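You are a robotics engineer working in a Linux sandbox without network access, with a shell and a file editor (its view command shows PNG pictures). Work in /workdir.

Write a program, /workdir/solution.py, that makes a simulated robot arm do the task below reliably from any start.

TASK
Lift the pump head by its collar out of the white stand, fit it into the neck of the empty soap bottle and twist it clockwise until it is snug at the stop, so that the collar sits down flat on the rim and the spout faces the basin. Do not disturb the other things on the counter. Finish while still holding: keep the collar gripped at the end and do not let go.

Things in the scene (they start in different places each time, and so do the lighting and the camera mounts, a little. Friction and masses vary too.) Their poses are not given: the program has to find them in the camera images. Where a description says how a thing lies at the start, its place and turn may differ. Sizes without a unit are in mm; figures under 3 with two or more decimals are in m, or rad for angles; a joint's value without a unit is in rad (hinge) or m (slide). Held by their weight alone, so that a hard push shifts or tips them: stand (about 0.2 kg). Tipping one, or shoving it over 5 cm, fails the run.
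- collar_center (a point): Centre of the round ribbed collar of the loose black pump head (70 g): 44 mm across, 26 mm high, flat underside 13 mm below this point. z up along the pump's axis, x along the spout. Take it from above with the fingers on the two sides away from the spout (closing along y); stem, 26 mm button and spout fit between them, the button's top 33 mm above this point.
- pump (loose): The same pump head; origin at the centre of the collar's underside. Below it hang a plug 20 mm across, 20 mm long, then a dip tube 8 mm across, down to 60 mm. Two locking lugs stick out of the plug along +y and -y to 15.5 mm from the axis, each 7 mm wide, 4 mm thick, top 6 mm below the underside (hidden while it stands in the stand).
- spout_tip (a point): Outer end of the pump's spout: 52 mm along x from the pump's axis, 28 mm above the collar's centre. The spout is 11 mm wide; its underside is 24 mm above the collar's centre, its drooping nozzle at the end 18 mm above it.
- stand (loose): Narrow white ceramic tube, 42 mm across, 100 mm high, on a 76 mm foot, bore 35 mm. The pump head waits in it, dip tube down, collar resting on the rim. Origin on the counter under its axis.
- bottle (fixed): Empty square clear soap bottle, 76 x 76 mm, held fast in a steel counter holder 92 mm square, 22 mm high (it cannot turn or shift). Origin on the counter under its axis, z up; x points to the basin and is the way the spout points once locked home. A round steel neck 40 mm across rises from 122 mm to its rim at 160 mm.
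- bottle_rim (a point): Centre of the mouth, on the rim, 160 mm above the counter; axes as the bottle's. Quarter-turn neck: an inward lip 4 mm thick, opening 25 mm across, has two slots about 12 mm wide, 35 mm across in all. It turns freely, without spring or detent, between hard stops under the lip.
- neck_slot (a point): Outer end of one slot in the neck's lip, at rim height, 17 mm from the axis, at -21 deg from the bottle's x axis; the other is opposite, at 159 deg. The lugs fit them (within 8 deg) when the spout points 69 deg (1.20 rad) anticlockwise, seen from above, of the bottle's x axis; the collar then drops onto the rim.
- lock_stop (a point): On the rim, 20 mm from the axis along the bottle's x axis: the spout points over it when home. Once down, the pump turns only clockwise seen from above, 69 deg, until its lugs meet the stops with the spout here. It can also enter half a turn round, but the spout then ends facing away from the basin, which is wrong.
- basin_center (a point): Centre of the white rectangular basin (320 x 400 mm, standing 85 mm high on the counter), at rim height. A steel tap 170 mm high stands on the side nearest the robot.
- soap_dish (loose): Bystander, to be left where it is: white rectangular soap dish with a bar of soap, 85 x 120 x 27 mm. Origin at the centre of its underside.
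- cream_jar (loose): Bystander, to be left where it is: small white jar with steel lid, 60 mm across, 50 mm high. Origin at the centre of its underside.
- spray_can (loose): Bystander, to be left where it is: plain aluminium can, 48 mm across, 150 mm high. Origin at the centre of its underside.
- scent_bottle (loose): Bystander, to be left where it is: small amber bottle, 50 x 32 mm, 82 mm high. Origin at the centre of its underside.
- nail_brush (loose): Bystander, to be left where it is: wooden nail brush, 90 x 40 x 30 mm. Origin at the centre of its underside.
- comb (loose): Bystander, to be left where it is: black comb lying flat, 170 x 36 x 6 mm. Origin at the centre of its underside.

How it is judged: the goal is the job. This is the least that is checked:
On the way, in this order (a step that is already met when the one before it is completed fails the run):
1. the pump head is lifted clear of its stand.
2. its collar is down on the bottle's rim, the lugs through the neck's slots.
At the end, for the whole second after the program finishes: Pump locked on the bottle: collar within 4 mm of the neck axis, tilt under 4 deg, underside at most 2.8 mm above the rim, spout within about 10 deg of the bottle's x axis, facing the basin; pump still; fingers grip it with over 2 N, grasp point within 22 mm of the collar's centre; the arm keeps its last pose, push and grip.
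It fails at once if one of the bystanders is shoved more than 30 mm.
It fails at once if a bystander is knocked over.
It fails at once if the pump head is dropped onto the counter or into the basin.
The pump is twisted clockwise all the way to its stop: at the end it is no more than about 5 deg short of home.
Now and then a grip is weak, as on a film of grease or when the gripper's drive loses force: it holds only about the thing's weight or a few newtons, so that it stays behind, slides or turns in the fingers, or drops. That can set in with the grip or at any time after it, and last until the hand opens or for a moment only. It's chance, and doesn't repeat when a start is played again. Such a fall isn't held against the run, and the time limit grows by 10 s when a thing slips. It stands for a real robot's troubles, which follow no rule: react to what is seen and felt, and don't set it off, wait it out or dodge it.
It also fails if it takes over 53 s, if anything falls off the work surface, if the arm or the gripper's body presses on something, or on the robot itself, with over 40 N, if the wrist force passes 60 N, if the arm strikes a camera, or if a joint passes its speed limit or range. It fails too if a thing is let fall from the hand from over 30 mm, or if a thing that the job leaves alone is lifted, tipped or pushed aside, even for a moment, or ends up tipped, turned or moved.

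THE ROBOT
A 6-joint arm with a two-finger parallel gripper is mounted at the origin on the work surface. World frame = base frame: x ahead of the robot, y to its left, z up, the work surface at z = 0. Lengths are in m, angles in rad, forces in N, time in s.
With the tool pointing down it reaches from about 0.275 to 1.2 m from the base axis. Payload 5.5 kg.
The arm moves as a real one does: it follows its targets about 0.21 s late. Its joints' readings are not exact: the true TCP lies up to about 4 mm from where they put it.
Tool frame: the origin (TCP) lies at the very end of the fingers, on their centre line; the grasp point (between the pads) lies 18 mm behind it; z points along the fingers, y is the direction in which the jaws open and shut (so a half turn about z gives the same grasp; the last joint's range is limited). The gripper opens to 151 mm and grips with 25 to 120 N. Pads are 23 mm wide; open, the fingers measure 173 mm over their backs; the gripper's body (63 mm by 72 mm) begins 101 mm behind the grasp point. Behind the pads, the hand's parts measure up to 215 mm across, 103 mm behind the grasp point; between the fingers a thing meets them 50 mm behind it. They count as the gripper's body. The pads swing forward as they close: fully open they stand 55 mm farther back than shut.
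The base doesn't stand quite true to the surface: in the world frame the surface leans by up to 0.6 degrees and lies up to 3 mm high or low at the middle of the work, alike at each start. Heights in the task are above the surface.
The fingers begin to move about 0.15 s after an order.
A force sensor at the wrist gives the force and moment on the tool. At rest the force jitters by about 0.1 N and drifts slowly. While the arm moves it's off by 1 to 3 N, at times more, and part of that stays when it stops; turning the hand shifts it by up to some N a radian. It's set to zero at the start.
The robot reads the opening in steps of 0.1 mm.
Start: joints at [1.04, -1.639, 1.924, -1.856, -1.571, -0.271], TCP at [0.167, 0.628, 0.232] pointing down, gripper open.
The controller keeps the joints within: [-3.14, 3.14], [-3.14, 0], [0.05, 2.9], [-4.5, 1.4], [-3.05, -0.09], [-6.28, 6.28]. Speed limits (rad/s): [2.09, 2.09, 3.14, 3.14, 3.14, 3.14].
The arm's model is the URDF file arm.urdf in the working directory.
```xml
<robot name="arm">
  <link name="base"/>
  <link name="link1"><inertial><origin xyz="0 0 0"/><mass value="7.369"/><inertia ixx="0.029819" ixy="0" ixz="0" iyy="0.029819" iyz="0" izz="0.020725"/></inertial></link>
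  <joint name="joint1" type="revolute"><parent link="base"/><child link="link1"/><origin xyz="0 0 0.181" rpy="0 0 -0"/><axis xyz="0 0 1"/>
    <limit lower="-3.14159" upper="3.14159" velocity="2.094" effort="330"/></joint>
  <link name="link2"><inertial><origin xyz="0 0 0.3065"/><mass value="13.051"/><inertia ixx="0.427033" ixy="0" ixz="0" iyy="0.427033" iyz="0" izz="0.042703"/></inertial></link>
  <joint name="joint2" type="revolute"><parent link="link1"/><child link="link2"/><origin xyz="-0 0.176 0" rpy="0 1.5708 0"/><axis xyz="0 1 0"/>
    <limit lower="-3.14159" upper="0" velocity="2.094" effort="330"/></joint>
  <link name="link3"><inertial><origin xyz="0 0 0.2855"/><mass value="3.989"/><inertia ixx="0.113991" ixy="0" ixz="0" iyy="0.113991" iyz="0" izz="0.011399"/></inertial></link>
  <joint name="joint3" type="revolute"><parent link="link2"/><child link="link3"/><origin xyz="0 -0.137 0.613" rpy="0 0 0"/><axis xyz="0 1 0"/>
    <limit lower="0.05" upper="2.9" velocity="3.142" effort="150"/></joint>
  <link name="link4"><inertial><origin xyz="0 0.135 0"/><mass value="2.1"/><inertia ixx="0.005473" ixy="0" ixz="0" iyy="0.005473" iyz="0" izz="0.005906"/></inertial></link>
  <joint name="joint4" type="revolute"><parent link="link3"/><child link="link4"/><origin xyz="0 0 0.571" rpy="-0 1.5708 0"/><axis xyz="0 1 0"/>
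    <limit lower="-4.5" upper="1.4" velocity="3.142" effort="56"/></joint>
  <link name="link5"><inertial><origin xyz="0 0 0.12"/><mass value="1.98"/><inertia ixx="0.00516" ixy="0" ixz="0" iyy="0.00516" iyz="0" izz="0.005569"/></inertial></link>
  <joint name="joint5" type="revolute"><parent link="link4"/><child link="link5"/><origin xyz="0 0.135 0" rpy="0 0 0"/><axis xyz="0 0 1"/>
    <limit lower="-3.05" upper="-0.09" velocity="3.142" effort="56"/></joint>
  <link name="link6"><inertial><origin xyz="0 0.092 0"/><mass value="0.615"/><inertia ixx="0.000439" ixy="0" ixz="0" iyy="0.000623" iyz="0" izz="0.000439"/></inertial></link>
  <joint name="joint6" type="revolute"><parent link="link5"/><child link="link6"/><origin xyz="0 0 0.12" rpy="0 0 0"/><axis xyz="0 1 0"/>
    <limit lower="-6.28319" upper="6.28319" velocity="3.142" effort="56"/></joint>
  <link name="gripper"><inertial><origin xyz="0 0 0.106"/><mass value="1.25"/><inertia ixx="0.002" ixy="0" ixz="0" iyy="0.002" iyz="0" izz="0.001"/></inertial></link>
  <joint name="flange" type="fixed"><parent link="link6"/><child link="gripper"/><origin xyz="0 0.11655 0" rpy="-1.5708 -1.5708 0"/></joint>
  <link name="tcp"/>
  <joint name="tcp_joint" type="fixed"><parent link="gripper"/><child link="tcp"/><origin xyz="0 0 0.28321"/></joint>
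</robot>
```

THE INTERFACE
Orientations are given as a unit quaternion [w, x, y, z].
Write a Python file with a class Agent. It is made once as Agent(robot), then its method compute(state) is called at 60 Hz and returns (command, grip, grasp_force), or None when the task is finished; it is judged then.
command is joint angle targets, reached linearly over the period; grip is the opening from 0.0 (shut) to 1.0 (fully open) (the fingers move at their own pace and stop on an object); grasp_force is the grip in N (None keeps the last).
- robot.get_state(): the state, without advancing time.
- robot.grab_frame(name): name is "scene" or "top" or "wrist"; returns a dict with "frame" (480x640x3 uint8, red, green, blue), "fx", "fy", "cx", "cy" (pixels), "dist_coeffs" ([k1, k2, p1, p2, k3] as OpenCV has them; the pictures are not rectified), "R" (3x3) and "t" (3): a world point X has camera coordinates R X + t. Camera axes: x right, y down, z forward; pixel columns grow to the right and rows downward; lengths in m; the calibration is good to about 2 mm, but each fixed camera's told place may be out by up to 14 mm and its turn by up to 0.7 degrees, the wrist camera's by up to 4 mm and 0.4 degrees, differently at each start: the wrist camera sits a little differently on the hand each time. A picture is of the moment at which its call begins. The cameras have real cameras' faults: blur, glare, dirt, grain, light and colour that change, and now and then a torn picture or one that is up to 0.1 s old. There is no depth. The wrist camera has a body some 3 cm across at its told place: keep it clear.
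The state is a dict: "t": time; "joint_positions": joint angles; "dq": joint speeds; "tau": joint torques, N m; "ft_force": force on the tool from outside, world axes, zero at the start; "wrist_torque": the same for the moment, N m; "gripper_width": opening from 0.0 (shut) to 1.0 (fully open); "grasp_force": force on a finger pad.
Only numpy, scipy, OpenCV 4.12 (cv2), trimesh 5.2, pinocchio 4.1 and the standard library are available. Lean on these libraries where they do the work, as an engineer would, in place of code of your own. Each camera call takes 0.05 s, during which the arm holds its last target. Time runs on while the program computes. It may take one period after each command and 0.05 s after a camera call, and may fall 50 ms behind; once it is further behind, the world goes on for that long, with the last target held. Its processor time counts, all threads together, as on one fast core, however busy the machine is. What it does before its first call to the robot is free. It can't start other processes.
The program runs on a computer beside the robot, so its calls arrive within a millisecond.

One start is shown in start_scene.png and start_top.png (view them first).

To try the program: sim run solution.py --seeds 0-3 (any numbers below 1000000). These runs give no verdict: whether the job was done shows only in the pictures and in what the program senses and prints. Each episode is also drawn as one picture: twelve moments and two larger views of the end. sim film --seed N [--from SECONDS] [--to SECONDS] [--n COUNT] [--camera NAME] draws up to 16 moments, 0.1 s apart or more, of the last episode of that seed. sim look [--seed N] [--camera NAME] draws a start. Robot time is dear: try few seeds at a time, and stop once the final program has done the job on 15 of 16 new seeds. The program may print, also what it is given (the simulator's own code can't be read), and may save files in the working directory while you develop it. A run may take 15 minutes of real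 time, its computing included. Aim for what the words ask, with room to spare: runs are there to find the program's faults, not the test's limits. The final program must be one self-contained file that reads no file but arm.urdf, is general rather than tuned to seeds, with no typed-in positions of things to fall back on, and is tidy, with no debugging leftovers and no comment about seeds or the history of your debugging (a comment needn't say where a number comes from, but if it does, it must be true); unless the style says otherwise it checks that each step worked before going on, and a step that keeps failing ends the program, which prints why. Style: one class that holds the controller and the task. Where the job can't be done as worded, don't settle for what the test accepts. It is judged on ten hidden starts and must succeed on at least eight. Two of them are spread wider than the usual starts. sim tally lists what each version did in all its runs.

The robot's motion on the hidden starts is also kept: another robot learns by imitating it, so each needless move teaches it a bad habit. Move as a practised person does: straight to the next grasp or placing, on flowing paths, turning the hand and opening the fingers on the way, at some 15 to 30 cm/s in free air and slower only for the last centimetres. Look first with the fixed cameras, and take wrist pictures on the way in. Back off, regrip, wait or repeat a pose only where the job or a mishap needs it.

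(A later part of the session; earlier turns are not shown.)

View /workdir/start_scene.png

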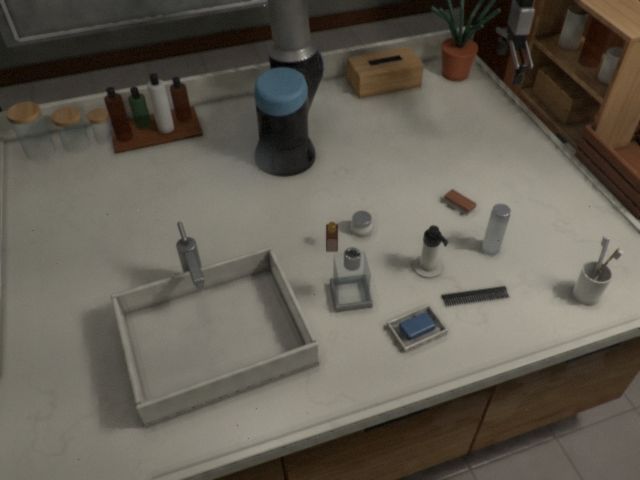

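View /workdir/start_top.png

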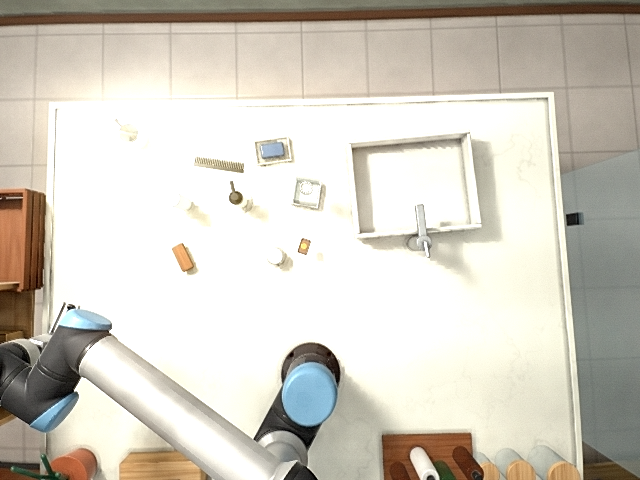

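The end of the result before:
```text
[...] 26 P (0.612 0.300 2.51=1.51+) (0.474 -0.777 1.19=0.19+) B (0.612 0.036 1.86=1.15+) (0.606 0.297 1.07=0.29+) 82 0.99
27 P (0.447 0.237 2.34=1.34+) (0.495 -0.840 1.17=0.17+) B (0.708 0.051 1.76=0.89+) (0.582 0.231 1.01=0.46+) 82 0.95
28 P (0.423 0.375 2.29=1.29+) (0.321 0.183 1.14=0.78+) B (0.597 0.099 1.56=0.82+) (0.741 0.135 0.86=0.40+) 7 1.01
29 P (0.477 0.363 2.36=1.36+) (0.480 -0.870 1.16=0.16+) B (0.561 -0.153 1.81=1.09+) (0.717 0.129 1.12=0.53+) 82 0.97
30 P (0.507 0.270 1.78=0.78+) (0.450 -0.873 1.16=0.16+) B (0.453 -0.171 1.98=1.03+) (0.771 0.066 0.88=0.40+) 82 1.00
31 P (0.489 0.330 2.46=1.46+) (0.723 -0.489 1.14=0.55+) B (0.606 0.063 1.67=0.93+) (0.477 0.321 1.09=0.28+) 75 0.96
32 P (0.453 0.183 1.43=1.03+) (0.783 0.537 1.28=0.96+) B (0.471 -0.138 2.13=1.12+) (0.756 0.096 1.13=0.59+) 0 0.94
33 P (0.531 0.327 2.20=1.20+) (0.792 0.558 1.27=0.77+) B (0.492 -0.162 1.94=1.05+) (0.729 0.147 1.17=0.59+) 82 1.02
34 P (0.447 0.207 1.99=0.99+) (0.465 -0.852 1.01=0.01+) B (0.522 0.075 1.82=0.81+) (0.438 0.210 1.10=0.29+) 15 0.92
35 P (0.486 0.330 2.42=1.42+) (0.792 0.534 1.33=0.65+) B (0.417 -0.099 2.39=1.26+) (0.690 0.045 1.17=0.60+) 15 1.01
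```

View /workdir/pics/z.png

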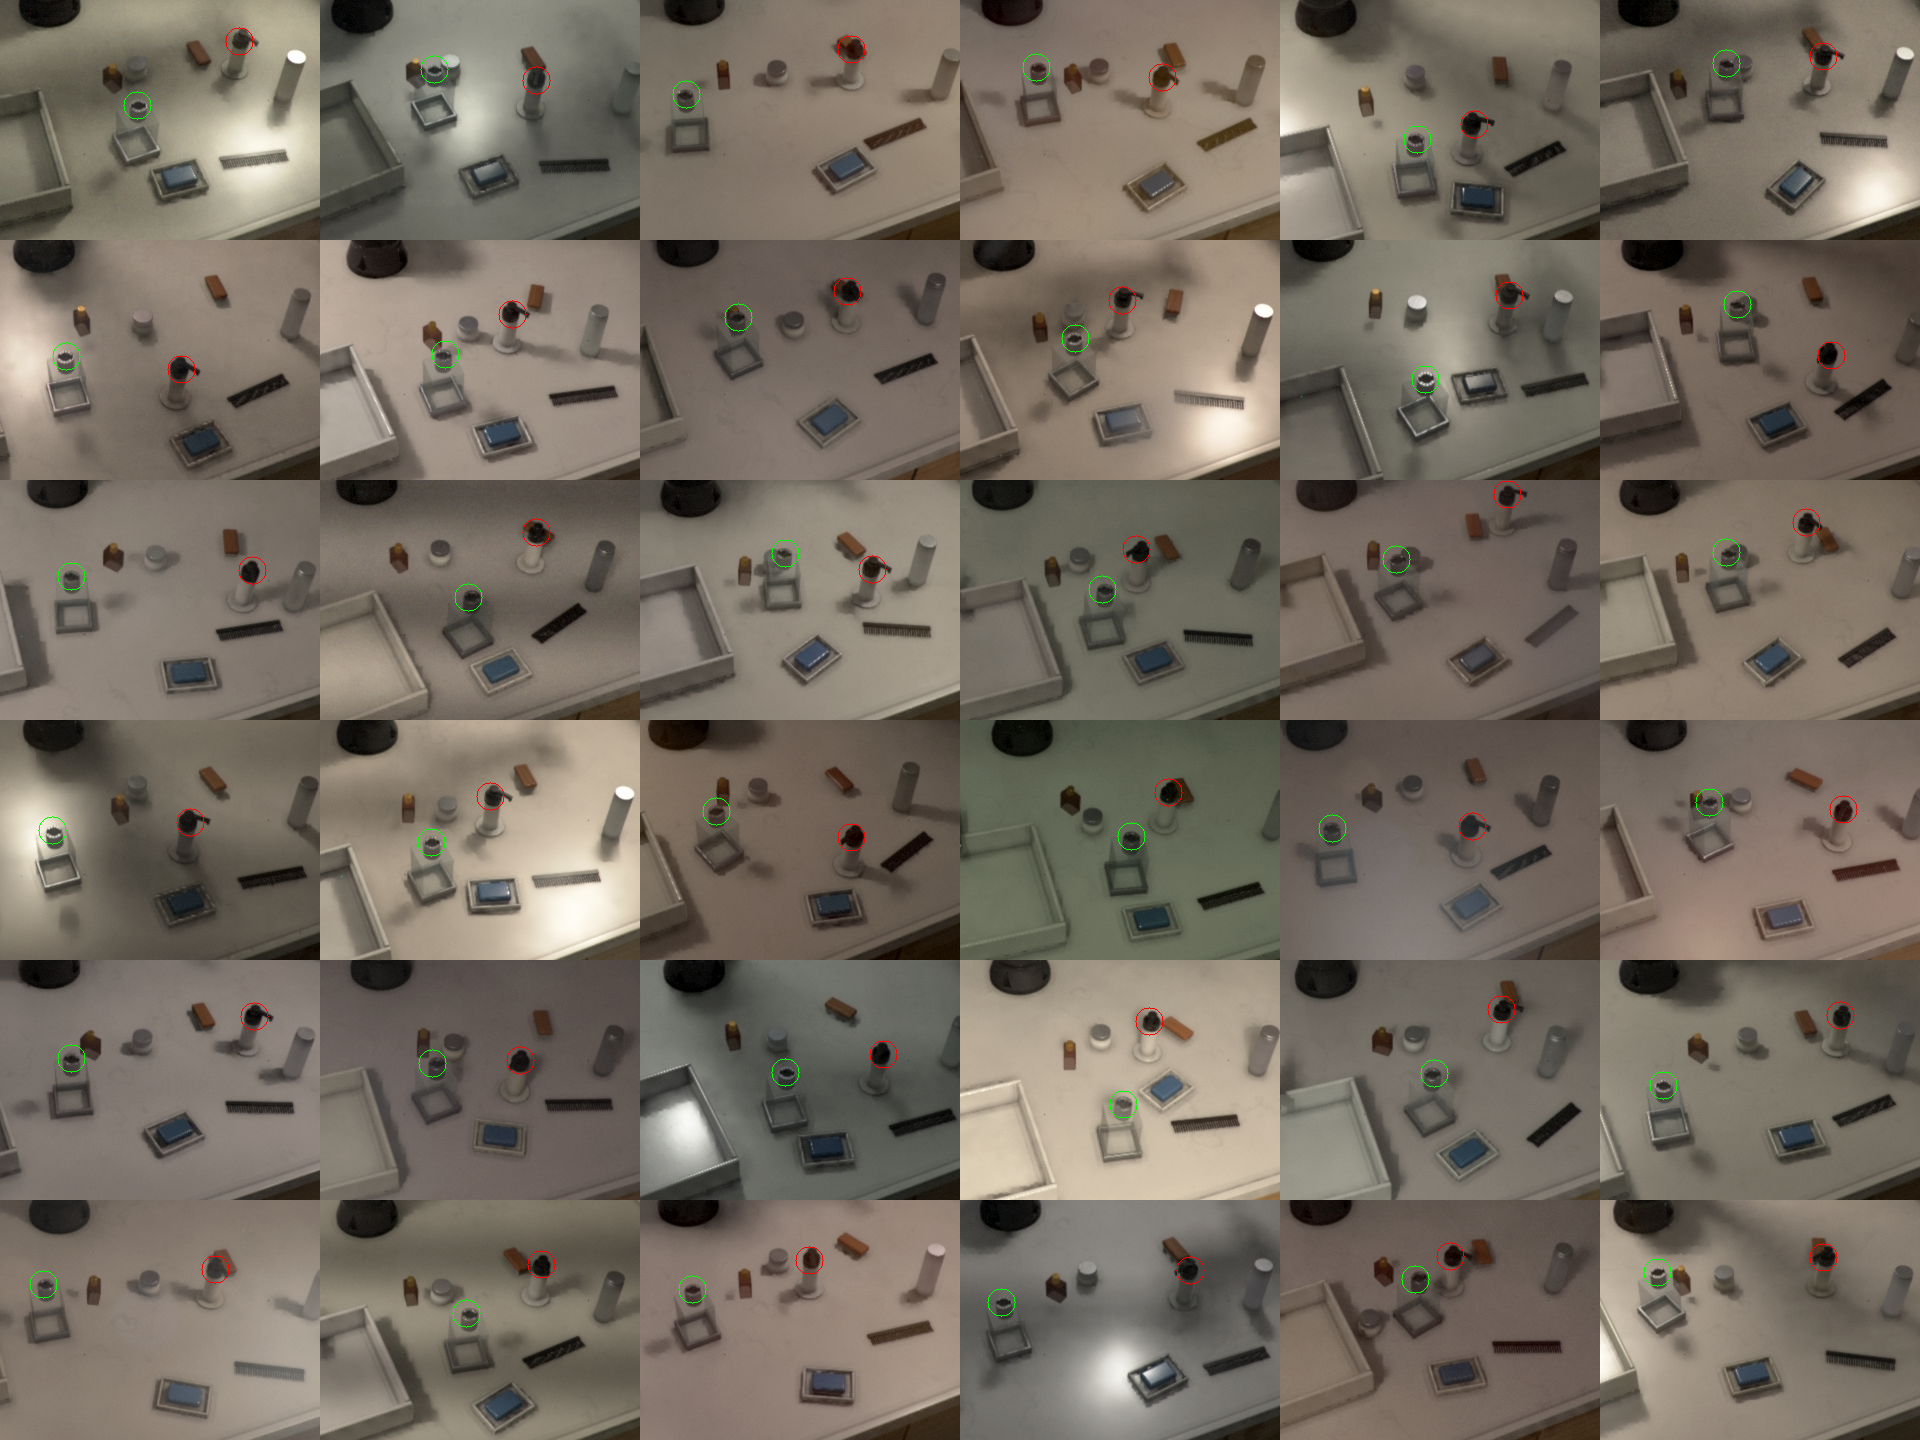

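```bash
cd /workdir; (sed -n '1,/^K=/p' dev/coarse.py; cat <<'E'
import pinocchio as pin
def Rd(y): return np.array([[np.cos(y),np.sin(y),0],[np.sin(y),-np.cos(y),0],[0,0,-1]])
class Agent:
    def __init__(s,r):
        s.r=r;s.m=pin.buildModelFromUrdf('arm.urdf');s.d=s.m.createData();s.f=s.m.getFrameId('tcp');s.g=s.run();s.log=[];s.pics=[];s.grip=1.;s.F=40
    def compute(s,st):
        s.st=st
        if not s.log: s.q=st['joint_positions'].copy()
        try: next(s.g)
        except StopIteration:
            pickle.dump((s.log,s.pics),open(f'data/p1_{time.time_ns()}.pkl','wb'));return None
        s.log.append((st,s.q.copy(),s.grip))
        return s.q,s.grip,s.F
    def ik(s,p):
        T=pin.SE3(Rd(p[3]),p[:3].copy())
        for _ in range(3):
            J=pin.computeFrameJacobian(s.m,s.d,s.q,s.f);pin.framesForwardKinematics(s.m,s.d,s.q)
            s.q=s.q+np.linalg.solve(J,pin.log(s.d.oMf[s.f].actInv(T)).vector)
        s.p=p
    def pic(s,tag):
        st=s.r.get_state();f=s.r.grab_frame('wrist');s.pics.append((tag,st,f));return f
    def move(s,g,T,wait=.5,shots=()):
        a=s.p.copy();g=np.array(g);t0=s.st['t'];shots=list(shots)
        while s.st['t']<t0+T+wait:
            u=min(1,(s.st['t']-t0)/T)
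            if shots and u>shots[0]: shots.pop(0);s.pic('mv')
            s.ik(a+(g-a)*u**3*(10-15*u+6*u*u));yield
    def run(s):
        P={};B={}
        for n in('scene','top'):
            f=s.r.grab_frame(n);L=logim(f);s.pics.append((n,s.st,f))
            e0=edges(sl(f,L,.004));e1=edges(sl(f,L,.016));sn=sl(f,L,.16)
            P[n]=np.minimum(dark(sl(f,L,.118),.009,.045),1.)+ring(e0,.038)*(n=='scene')
            r,_=rect(e1,.088,.088,np.radians(np.arange(0,90,7.5)))
            B[n]=r+ (.7*np.clip(dark(sn,.004,.018),0,.6) if n=='scene' else .5*ring(edges(sn),.018))
        p=peaks(P['scene']+cv2.dilate(P['top'],K),1)[0][:2];b=peaks(B['scene']+cv2.dilate(B['top'],K),1)[0][:2]
        print(p,b)
        pin.framesForwardKinematics(s.m,s.d,s.q);T=s.d.oMf[s.f];s.p=np.r_[T.translation,np.arctan2(T.rotation[1,0],T.rotation[0,0])]
        yield
        s.grip=.5
        yield from s.move([*p,.22,.3],2.2,shots=(.4,.6,.8));s.pic('a')
        yield from s.move([*p,.165,.3],.7);s.pic('b')
        s.grip=.29
        yield from s.move([*p,.17,.3+np.pi],2.2);s.pic('c')
        yield from s.move([*p,.25,.3+np.pi],.7,0)
        yield from s.move([*b,.25,2.8],1.5,shots=(.5,.7));s.pic('d')
        yield from s.move([*b,.2,2.8],.7);s.pic('e')
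E
) > dev/probe1.py; sim run dev/probe1.py --seeds 0-1
cat > dev/v1.py <<'E'
import pickle,cv2,numpy as np,glob
for k,fn in enumerate(sorted(glob.glob('data/p1_*'))):
    log,pics=pickle.load(open(fn,'rb'))
    ims=[p[2]['frame'][...,::-1] for p in pics[2:]]
    ims=ims[1:]
    cv2.imwrite(f'pics/z{k}.png',np.vstack([np.hstack(ims[i*3:i*3+3]) for i in range(3)]))
E
python3 dev/v1.py
```

View /workdir/pics/z0.png

View /workdir/pics/z1.png

```text
seed 0: ran (12.4 s, 0.4 s of it while the program computed)
  peaks (forces smoothed over 0.04 s; joint_speed as a share of its limit): {'wrist_N': 3.39, 'joint_speed': 0.83}
  printed:
    (np.float64(0.42000000000000026), np.float64(0.41700000000000104)) (np.float64(0.5700000000000004), np.float64(0.05100000000000082))
seed 1: ran (12.37 s, 0.41 s of it while the program computed)
  peaks (forces smoothed over 0.04 s; joint_speed as a share of its limit): {'wrist_N': 3.07, 'joint_speed': 0.83}
  printed:
    (np.float64(0.5580000000000004), np.float64(0.27900000000000114)) (np.float64(0.4710000000000003), np.float64(0.042000000000000814))
seed 0 drawn, picture: /workdir/pics/film_38_0.png
seed 1 drawn, picture: /workdir/pics/film_38_1.png
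2 run
```

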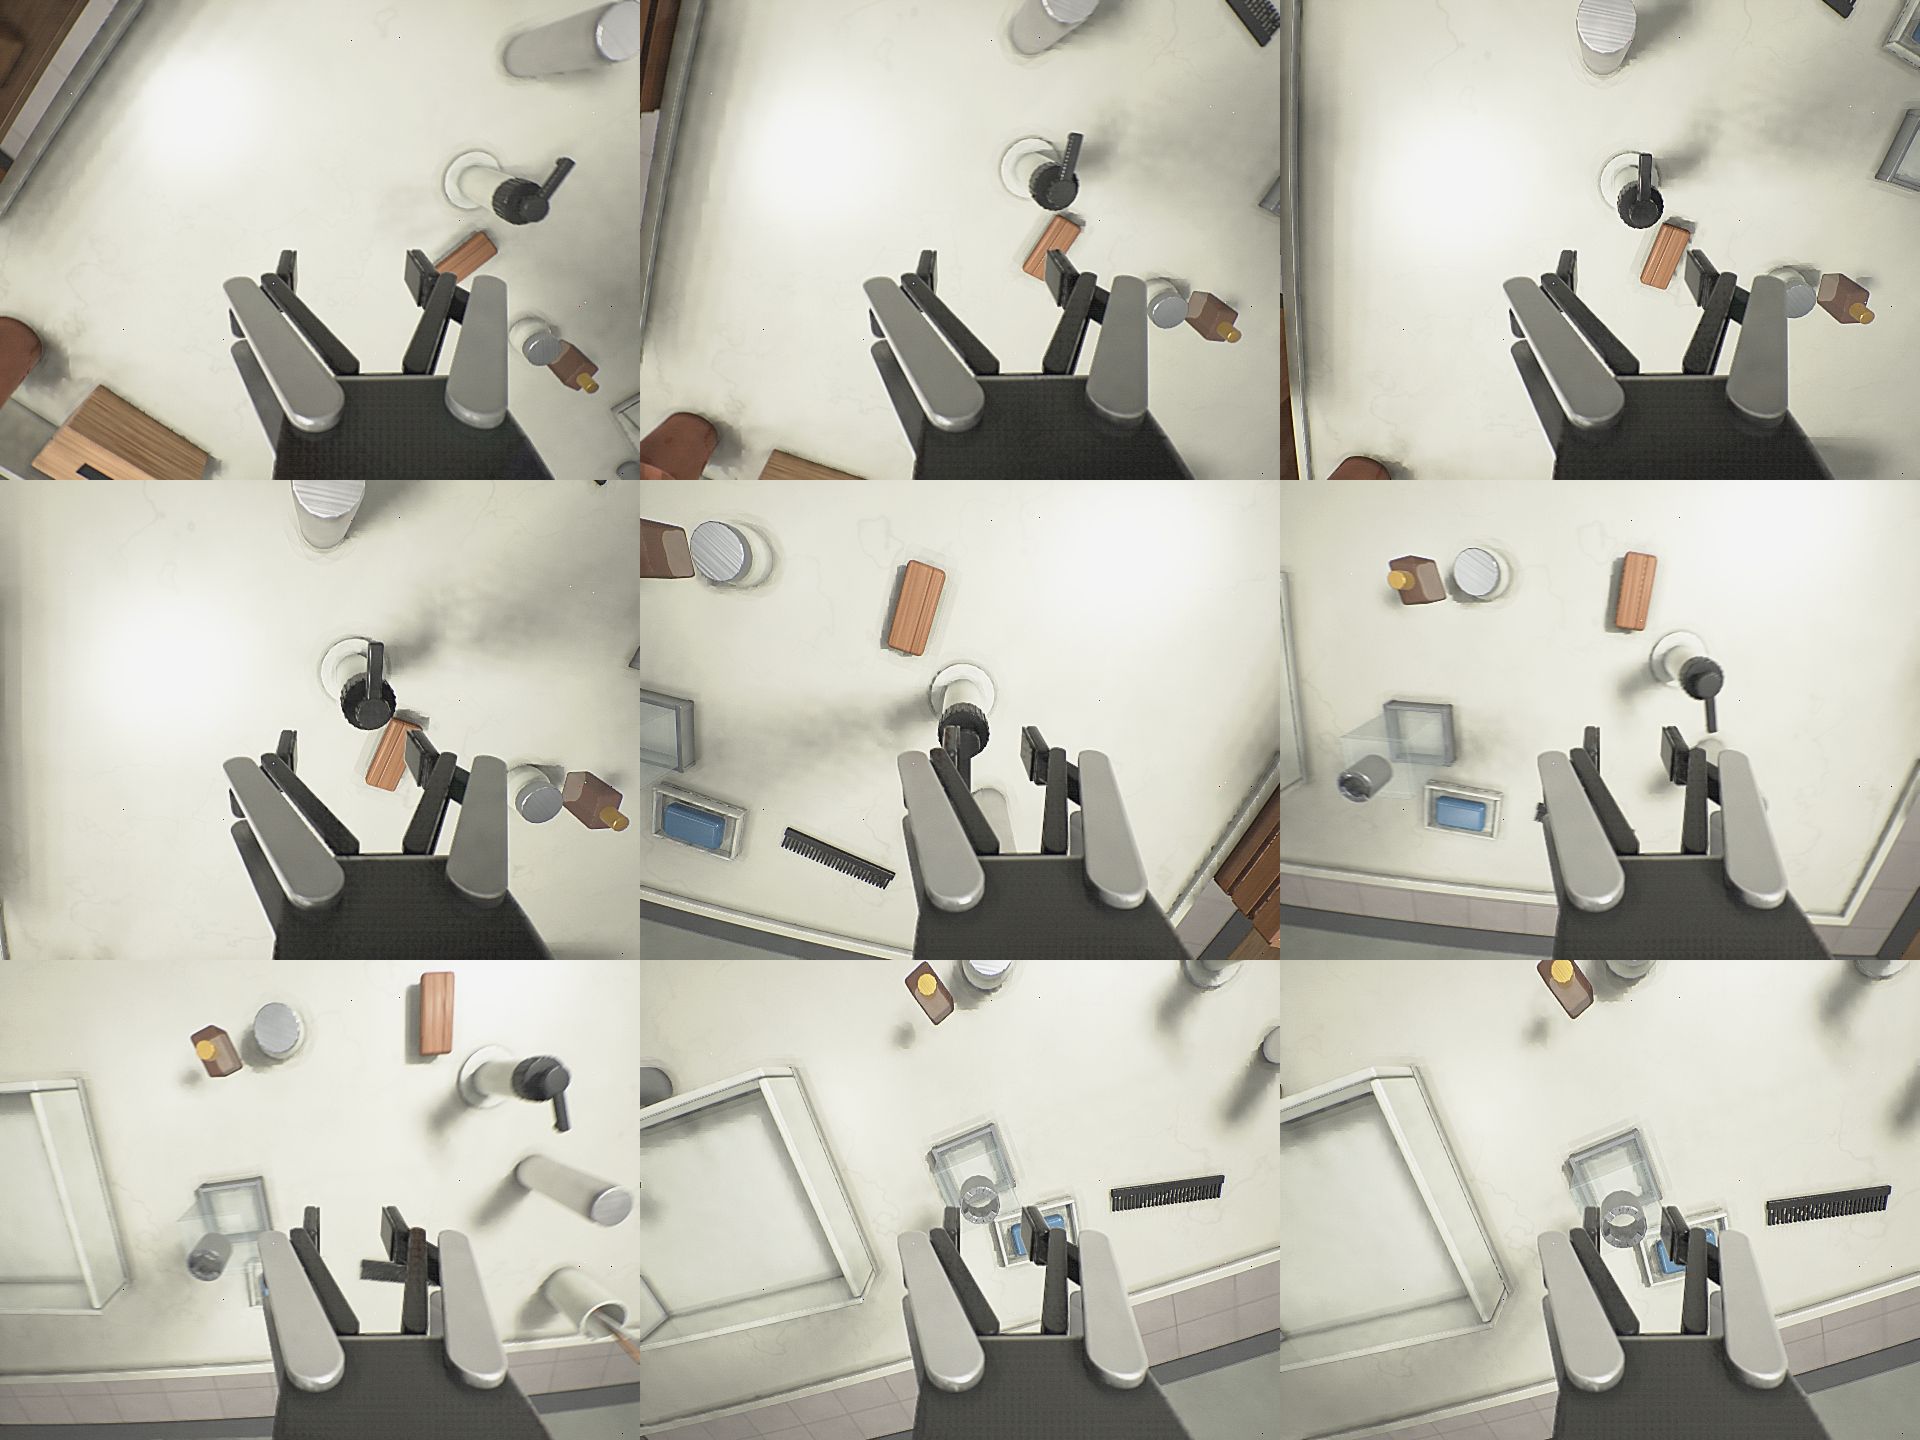

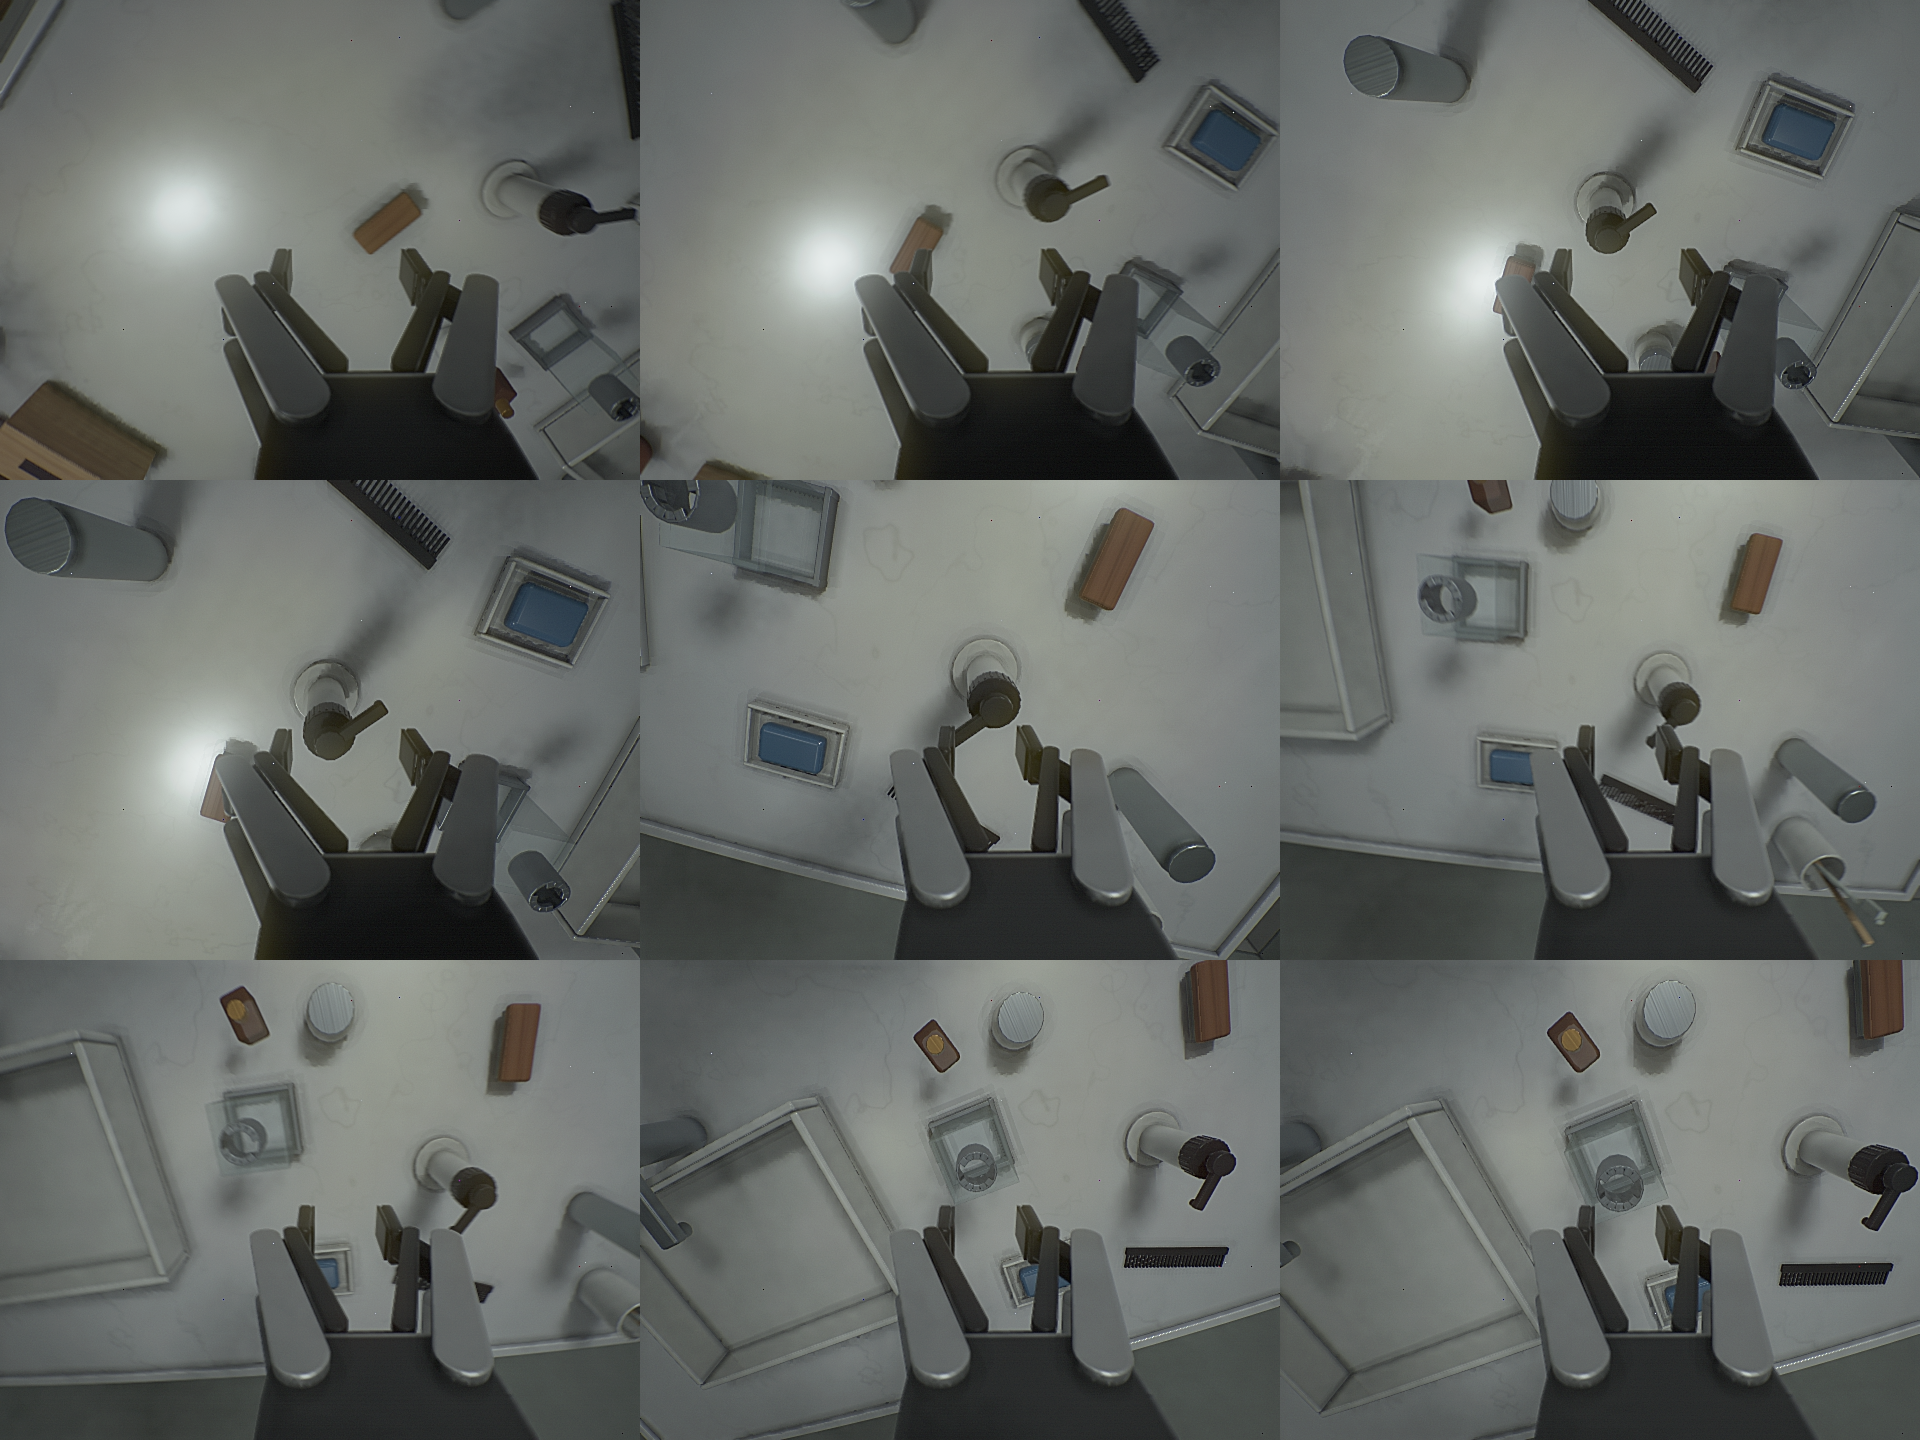

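```bash
cd /workdir; cat > dev/v1.py <<'E'
import pickle,cv2,numpy as np,glob
np.set_printoptions(precision=4,suppress=True,linewidth=160)
R=[pickle.load(open(fn,'rb')) for fn in sorted(glob.glob('data/p1_*'))]
def c(k,i,x,y,g=1,h=40): return np.clip(g*cv2.resize(R[k][1][i][2]['frame'][y-h:y+h,x-h:x+h,::-1],(480,480),interpolation=cv2.INTER_CUBIC).astype(float),0,255).astype(np.uint8)
def d(i,x,y): return cv2.resize(pickle.load(open(f'data/init_{i}.pkl','rb'))['wrist']['frame'][y-40:y+40,x-40:x+40,::-1],(480,480),interpolation=cv2.INTER_CUBIC)
cv2.imwrite('pics/z.png',np.vstack([np.hstack([c(0,6,368,205,1,55),c(1,11,565,215,2,55),c(0,3,530,190,1,55),d(2,205,300)]),np.hstack([c(0,11,343,260),c(1,11,338,215,2),c(1,6,540,405,2),d(2,515,300)])]))
log=R[0][0]
t=np.array([l[0]['t'] for l in log]);q=np.array([l[0]['joint_positions'] for l in log]);c=np.array([l[1] for l in log])
F=np.array([l[0]['ft_force'] for l in log]);M=np.array([l[0]['wrist_torque'] for l in log])
for i in list(range(0,200,4))+list(range(200,len(log),15)):print('%.3f'%t[i],c[i,[0,1]],q[i,[0,1]],log[i][0]['dq'][:2],F[i],M[i],'%.3f %.2f'%(log[i][0]['gripper_width'],log[i][2]))
from scipy.optimize import least_squares
from scipy.signal import lfilter
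T=np.arange(0,t[-1],1/600);idx=np.searchsorted(t,T,'right')-1;C=c[np.maximum(idx,0)]
def f(p):
    y=C-C[0]
    for tau in p[1:]:
        a=np.exp(-1/600/abs(tau));y=lfilter([1-a],[1,-a],y,axis=0)
    return (np.stack([np.interp(t-p[0],T,y[:,j]) for j in range(6)],1)+C[0]-q).ravel()
r=least_squares(f,[.1,.05,.04]);print(r.x,np.abs(r.fun).max(),r.fun.std())
E
python3 dev/v1.py
```

View /workdir/pics/z.png

```text
0.000 [ 1.04   -1.6387] [ 1.04   -1.6387] [ 0.0005 -0.0003] [0. 0. 0.] [-0.     -0.0005  0.0003] 1.000 1.00
0.567 [ 1.0399 -1.6387] [ 1.04   -1.6387] [-0.0005  0.0006] [-0.0265 -0.1196 -0.0643] [0.0075 0.0029 0.0037] 1.000 0.50
0.633 [ 1.0393 -1.639 ] [ 1.04   -1.6387] [-0.0004 -0.0008] [-0.0307 -0.0089 -0.0629] [0.0026 0.0011 0.0036] 1.000 0.50
0.700 [ 1.0373 -1.6399] [ 1.0399 -1.6388] [-0.0019 -0.0019] [-0.2582  0.0678  0.055 ] [0.0046 0.0018 0.0024] 0.981 0.50
0.767 [ 1.0336 -1.6416] [ 1.0395 -1.6389] [-0.0092 -0.0046] [-0.646   0.0486  0.2412] [0.0297 0.0283 0.0034] 0.934 0.50
0.833 [ 1.0276 -1.6442] [ 1.0384 -1.6394] [-0.0247 -0.0119] [-0.8316  0.0996  0.2254] [0.0458 0.0507 0.0043] 0.875 0.50
0.900 [ 1.0191 -1.648 ] [ 1.0361 -1.6405] [-0.0449 -0.0209] [-0.7538  0.0361 -0.2657] [ 0.0516  0.0605 -0.0004] 0.806 0.50
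0.967 [ 1.0078 -1.6528] [ 1.0321 -1.6422] [-0.074  -0.0336] [-1.285  -0.1204 -0.8921] [ 0.056   0.0741 -0.0062] 0.728 0.50
1.033 [ 0.9936 -1.6586] [ 1.0262 -1.6448] [-0.1061 -0.0454] [-0.2499  1.2151  0.7149] [ 0.0837  0.0806 -0.0031] 0.641 0.50
1.100 [ 0.9765 -1.6653] [ 1.0178 -1.6484] [-0.1422 -0.0607] [-0.5154  0.4942 -0.7679] [ 0.0846  0.0934 -0.0048] 0.553 0.50
1.167 [ 0.9565 -1.6729] [ 1.007 -1.653] [-0.1829 -0.0745] [-0.121   0.293  -0.8638] [0.0856 0.0947 0.0038] 0.502 0.50
1.233 [ 0.9338 -1.6809] [ 0.9934 -1.6585] [-0.2255 -0.0898] [-0.4981  1.0384 -0.3586] [0.07   0.089  0.0031] 0.500 0.50
1.300 [ 0.9085 -1.6893] [ 0.977  -1.6648] [-0.268  -0.1019] [-2.4793  0.2685 -0.4127] [0.0825 0.1015 0.002 ] 0.500 0.50
1.367 [ 0.881  -1.6977] [ 0.9578 -1.6719] [-0.3082 -0.1106] [-0.6899  3.0867 -1.2961] [ 0.0806  0.0911 -0.0001] 0.500 0.50
1.483 [ 0.8286 -1.7117] [ 0.9188 -1.6853] [-0.3241 -0.1053] [ 1.81   -0.1199  0.7263] [-0.1509 -0.202  -0.0082] 0.500 0.50
1.550 [ 0.7969 -1.7189] [ 0.8968 -1.6923] [-0.3862 -0.1157] [-1.836   2.582   0.5253] [0.2162 0.2651 0.0015] 0.500 0.50
1.617 [ 0.7645 -1.7252] [ 0.8684 -1.7003] [-0.4529 -0.1222] [-0.8856  2.1166  1.1766] [ 0.0608  0.0634 -0.0027] 0.500 0.50
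1.683 [ 0.7322 -1.7306] [ 0.8374 -1.7083] [-0.475  -0.1144] [-0.4942 -0.1991 -0.6031] [ 0.0185  0.0174 -0.0001] 0.500 0.50
1.750 [ 0.7002 -1.7348] [ 0.8055 -1.7156] [-0.4815 -0.1037] [-0.2593  1.5451 -0.6356] [ 0.0111  0.0008 -0.0061] 0.500 0.50
1.817 [ 0.6692 -1.738 ] [ 0.7733 -1.7221] [-0.4819 -0.0888] [-0.316   0.6701 -1.5288] [-0.0071 -0.0209 -0.0035] 0.500 0.50
1.933 [ 0.6189 -1.741 ] [ 0.7184 -1.731 ] [-0.4221 -0.0578] [ 3.817 -1.182  0.585] [-0.2254 -0.2835 -0.0053] 0.500 0.50
2.000 [ 0.593  -1.7416] [ 0.6914 -1.7345] [-0.4357 -0.0482] [-0.475   0.3895  0.3257] [ 0.1176  0.1606 -0.0036] 0.500 0.50
2.067 [ 0.5697 -1.7414] [ 0.6614 -1.7372] [-0.4528 -0.0344] [ 0.8344 -1.2879 -0.7692] [-0.0237 -0.0326  0.0002] 0.500 0.50
2.133 [ 0.5491 -1.7409] [ 0.632 -1.739] [-0.4253 -0.0208] [-0.1404 -0.1768  0.9714] [-0.0539 -0.0973 -0.0039] 0.500 0.50
2.200 [ 0.5315 -1.74  ] [ 0.6049 -1.7401] [-0.3872 -0.0102] [-1.1161 -1.2839  0.2362] [-0.0679 -0.0846 -0.0024] 0.500 0.50
2.267 [ 0.5168 -1.739 ] [ 0.5806 -1.7404] [-0.3426 -0.0007] [0.6219 0.4314 0.9877] [-0.0912 -0.0872 -0.002 ] 0.500 0.50
2.383 [ 0.4982 -1.7373] [ 0.5459 -1.7398] [-0.2345  0.0072] [ 0.5753 -1.9281 -1.0943] [-0.1523 -0.1988 -0.0027] 0.500 0.50
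2.450 [ 0.4914 -1.7366] [ 0.5309 -1.7393] [-0.2203  0.0111] [ 0.3782  0.5845 -0.6298] [-0.0432 -0.047  -0.0021] 0.500 0.50
2.517 [ 0.4869 -1.7362] [ 0.5172 -1.7385] [-0.1878  0.0122] [ 0.0053 -1.2528 -0.5386] [-0.0887 -0.1065 -0.0072] 0.500 0.50
2.583 [ 0.4845 -1.7359] [ 0.5061 -1.7377] [-0.144   0.0114] [ 0.6234 -0.8134  0.1835] [-0.0851 -0.1145 -0.0142] 0.500 0.50
2.650 [ 0.4836 -1.7358] [ 0.4978 -1.737 ] [-0.1042  0.0089] [ 1.3424 -0.854  -0.0442] [-0.0902 -0.1034 -0.0032] 0.500 0.50
2.717 [ 0.4834 -1.7358] [ 0.492  -1.7365] [-0.0703  0.0064] [ 1.0809  0.4327 -1.2487] [-0.0754 -0.0819  0.0022] 0.500 0.50
2.783 [ 0.4834 -1.7358] [ 0.4883 -1.7362] [-0.0422  0.0039] [ 1.413  -0.4099 -1.1256] [-0.0556 -0.0652 -0.002 ] 0.500 0.50
2.850 [ 0.4834 -1.7358] [ 0.4861 -1.736 ] [-0.0247  0.003 ] [ 0.6615 -1.0778  0.1398] [-0.0502 -0.049  -0.0062] 0.500 0.50
2.917 [ 0.4834 -1.7358] [ 0.4849 -1.7359] [-0.0136  0.0007] [ 0.9908 -0.4251 -0.2521] [-0.0318 -0.0361 -0.0054] 0.500 0.50
2.983 [ 0.4834 -1.7358] [ 0.4842 -1.7358] [-0.0079 -0.0001] [ 0.6623 -0.4907 -0.0052] [-0.0095 -0.0324 -0.0003] 0.500 0.50
3.050 [ 0.4834 -1.7358] [ 0.4838 -1.7358] [-0.0034  0.0004] [ 0.6878 -0.4162 -0.0475] [-0.0152 -0.0255 -0.012 ] 0.500 0.50
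3.117 [ 0.4834 -1.7358] [ 0.4836 -1.7358] [-0.0023  0.0001] [ 0.9024 -0.2909 -0.3604] [-0.0101 -0.0274 -0.0039] 0.500 0.50
3.183 [ 0.4834 -1.7358] [ 0.4835 -1.7358] [-0.0002 -0.0001] [ 0.7398 -0.3821 -0.4135] [-0.0135 -0.0293 -0.0099] 0.500 0.50
3.300 [ 0.4834 -1.7355] [ 0.4835 -1.7358] [-0.0008  0.0006] [ 0.7457 -0.3283 -0.2542] [-0.0155 -0.0193 -0.018 ] 0.500 0.50
3.367 [ 0.4834 -1.7343] [ 0.4834 -1.7358] [-0.0003  0.0005] [ 0.6599 -0.491  -0.0633] [-0.0148 -0.0249 -0.0003] 0.500 0.50
3.433 [ 0.4834 -1.7314] [ 0.4834 -1.7356] [0.0002 0.0054] [ 0.5388 -0.2928  0.4338] [-0.0124 -0.0191 -0.0052] 0.500 0.50
3.500 [ 0.4834 -1.727 ] [ 0.4834 -1.7349] [0.0002 0.0169] [0.6782 0.1146 0.241 ] [ 0.0043 -0.0151 -0.0013] 0.500 0.50
3.567 [ 0.4834 -1.7213] [ 0.4834 -1.7333] [0.0004 0.0332] [ 0.3727 -1.3855  0.6254] [-0.0075 -0.0035 -0.0056] 0.500 0.50
3.633 [ 0.4834 -1.7151] [ 0.4834 -1.7305] [-0.      0.0503] [-0.3195 -0.7853 -0.8483] [-0.0225 -0.0248 -0.0049] 0.500 0.50
3.700 [ 0.4834 -1.7092] [ 0.4834 -1.7265] [0.0004 0.0693] [ 0.3541 -1.0159  0.7641] [-0.0178 -0.0074 -0.0048] 0.500 0.50
3.767 [ 0.4834 -1.7045] [ 0.4834 -1.7215] [0.0008 0.0785] [ 0.7291 -1.0281  0.5682] [-0.0163 -0.0258 -0.0066] 0.500 0.50
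3.833 [ 0.4834 -1.7018] [ 0.4834 -1.7162] [0.0001 0.078 ] [ 1.3714 -0.7075  0.1884] [-0.0117 -0.0169 -0.0016] 0.500 0.50
3.900 [ 0.4834 -1.7009] [ 0.4834 -1.7112] [0.0002 0.0686] [ 0.7612 -0.8823 -1.8021] [-0.0002 -0.024  -0.0051] 0.500 0.50
3.967 [ 0.4834 -1.7009] [ 0.4834 -1.7072] [0.0001 0.0515] [ 0.0542 -0.44   -1.4   ] [-0.0181 -0.0111  0.0026] 0.500 0.50
4.033 [ 0.4834 -1.7009] [ 0.4834 -1.7045] [-0.0007  0.0321] [-0.0902  0.0791 -0.2784] [-0.0072 -0.0186 -0.0055] 0.500 0.50
4.283 [ 0.4834 -1.7009] [ 0.4834 -1.7012] [-0.001   0.0035] [ 0.7025 -0.3401 -0.3019] [-0.0092 -0.0246 -0.0034] 0.500 0.50
4.583 [ 0.4834 -1.7009] [ 0.4834 -1.7009] [0.0001 0.0007] [ 0.6111 -0.3684 -0.3002] [-0.0203 -0.0244 -0.0039] 0.500 0.29
4.833 [ 0.4834 -1.701 ] [ 0.4834 -1.7009] [-0.0006  0.0001] [ 0.5123 -0.473  -0.5477] [-0.0067 -0.0255 -0.0037] 0.300 0.29
5.083 [ 0.4834 -1.7014] [ 0.4834 -1.7011] [ 0.0001 -0.0018] [ 0.3353 -0.4816 -1.3627] [-0.0056 -0.01   -0.0065] 0.290 0.29
5.333 [ 0.4834 -1.7021] [ 0.4834 -1.7015] [-0.0002 -0.0016] [ 0.3065 -0.2395 -0.9761] [ 0.001   0.0013 -0.0091] 0.290 0.29
5.583 [ 0.4834 -1.7029] [ 0.4834 -1.7022] [ 0.0004 -0.0033] [-1.313   0.0829  1.1285] [-0.0086  0.0087  0.0011] 0.290 0.29
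5.833 [ 0.4834 -1.7036] [ 0.4834 -1.703 ] [ 0.0015 -0.0028] [ 0.1934 -1.5069 -0.5693] [ 0.0067  0.0129 -0.0028] 0.290 0.29
6.083 [ 0.4834 -1.7042] [ 0.4834 -1.7037] [ 0.0001 -0.0023] [-0.9722  0.8911 -0.6087] [-0.0011  0.0312 -0.0012] 0.290 0.29
6.333 [ 0.4834 -1.7045] [ 0.4834 -1.7042] [ 0.0007 -0.0002] [-2.304  -1.5948  1.138 ] [-0.0108  0.0194  0.0038] 0.290 0.29
6.583 [ 0.4834 -1.7045] [ 0.4834 -1.7044] [-0.0012 -0.0006] [-1.7219 -1.3713 -0.3574] [-0.0099  0.0292 -0.0072] 0.290 0.29
6.833 [ 0.4834 -1.7045] [ 0.4834 -1.7045] [-0.0002  0.0001] [-1.0966 -0.9163 -0.1774] [-0.0281  0.0454 -0.0019] 0.290 0.29
7.083 [ 0.4834 -1.7045] [ 0.4834 -1.7045] [0.0006 0.0007] [-1.1346 -0.7418 -0.3319] [-0.0129  0.0445 -0.0114] 0.290 0.29
7.383 [ 0.4834 -1.718 ] [ 0.4834 -1.7057] [-0.0006 -0.0262] [-1.1357 -0.767  -0.8685] [-0.0334  0.0337 -0.0095] 0.290 0.29
7.633 [ 0.4834 -1.7449] [ 0.4834 -1.7235] [-0.     -0.1039] [-1.6649 -0.8227 -1.3743] [-0.0216  0.0371 -0.0119] 0.290 0.29
7.883 [ 0.4832 -1.7501] [ 0.4834 -1.7444] [ 0.0006 -0.047 ] [-0.8264  0.0171  2.143 ] [-0.0316  0.0321 -0.0067] 0.290 0.29
8.133 [ 0.4427 -1.7653] [ 0.4785 -1.7514] [-0.0794 -0.0373] [-1.7575 -0.2565 -0.0041] [ 0.125   0.1048 -0.0098] 0.290 0.29
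8.383 [ 0.2947 -1.8078] [ 0.4183 -1.773 ] [-0.4361 -0.1395] [-2.6216 -0.2554  1.4531] [ 0.2583  0.1607 -0.0024] 0.290 0.29
8.683 [ 0.0287 -1.8328] [ 0.2201 -1.8181] [-0.7405 -0.1075] [ 0.7241 -5.1511 -1.7754] [-0.484  -0.207  -0.0193] 0.290 0.29
8.983 [-0.1667 -1.8028] [-0.0274 -1.8236] [-0.6903  0.0613] [-0.2466 -4.7201  1.9206] [-0.5785 -0.2389 -0.0113] 0.290 0.29
9.233 [-0.2181 -1.7864] [-0.1644 -1.8007] [-0.3697  0.091 ] [-0.6498 -1.7745 -1.048 ] [-0.3136 -0.0873 -0.0071] 0.290 0.29
9.483 [-0.2197 -1.7858] [-0.2126 -1.7878] [-0.0662  0.0185] [-0.9397 -1.3245  0.3012] [-0.1316 -0.0239 -0.0073] 0.290 0.29
9.733 [-0.2197 -1.7858] [-0.219 -1.786] [-0.0068  0.0026] [-1.065  -0.8207 -0.1892] [-0.0449  0.0292 -0.0046] 0.290 0.29
10.033 [-0.2197 -1.7834] [-0.2197 -1.7858] [0.0009 0.0024] [-1.0634 -0.3244 -0.0475] [-0.0214  0.0403 -0.0129] 0.290 0.29
10.283 [-0.2197 -1.7687] [-0.2197 -1.7807] [-0.0001  0.0434] [-1.7015 -1.2468  0.4133] [-0.026   0.028   0.0002] 0.290 0.29
10.533 [-0.2197 -1.7605] [-0.2197 -1.7673] [-0.0008  0.0476] [-0.5615 -0.9702 -0.0777] [-0.0177  0.0376 -0.0048] 0.290 0.29
10.783 [-0.2197 -1.7605] [-0.2197 -1.7613] [0.0001 0.0079] [-1.6621 -0.8335 -0.0245] [-0.0176  0.0406 -0.0151] 0.290 0.29
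11.033 [-0.2197 -1.7605] [-0.2197 -1.7606] [ 0.0009 -0.0003] [-1.039  -0.4662 -0.0005] [-0.0079  0.0429 -0.0071] 0.290 0.29
[0.0457 0.1058 0.0605] 0.0033736142280763326 0.0002548740462458024
```

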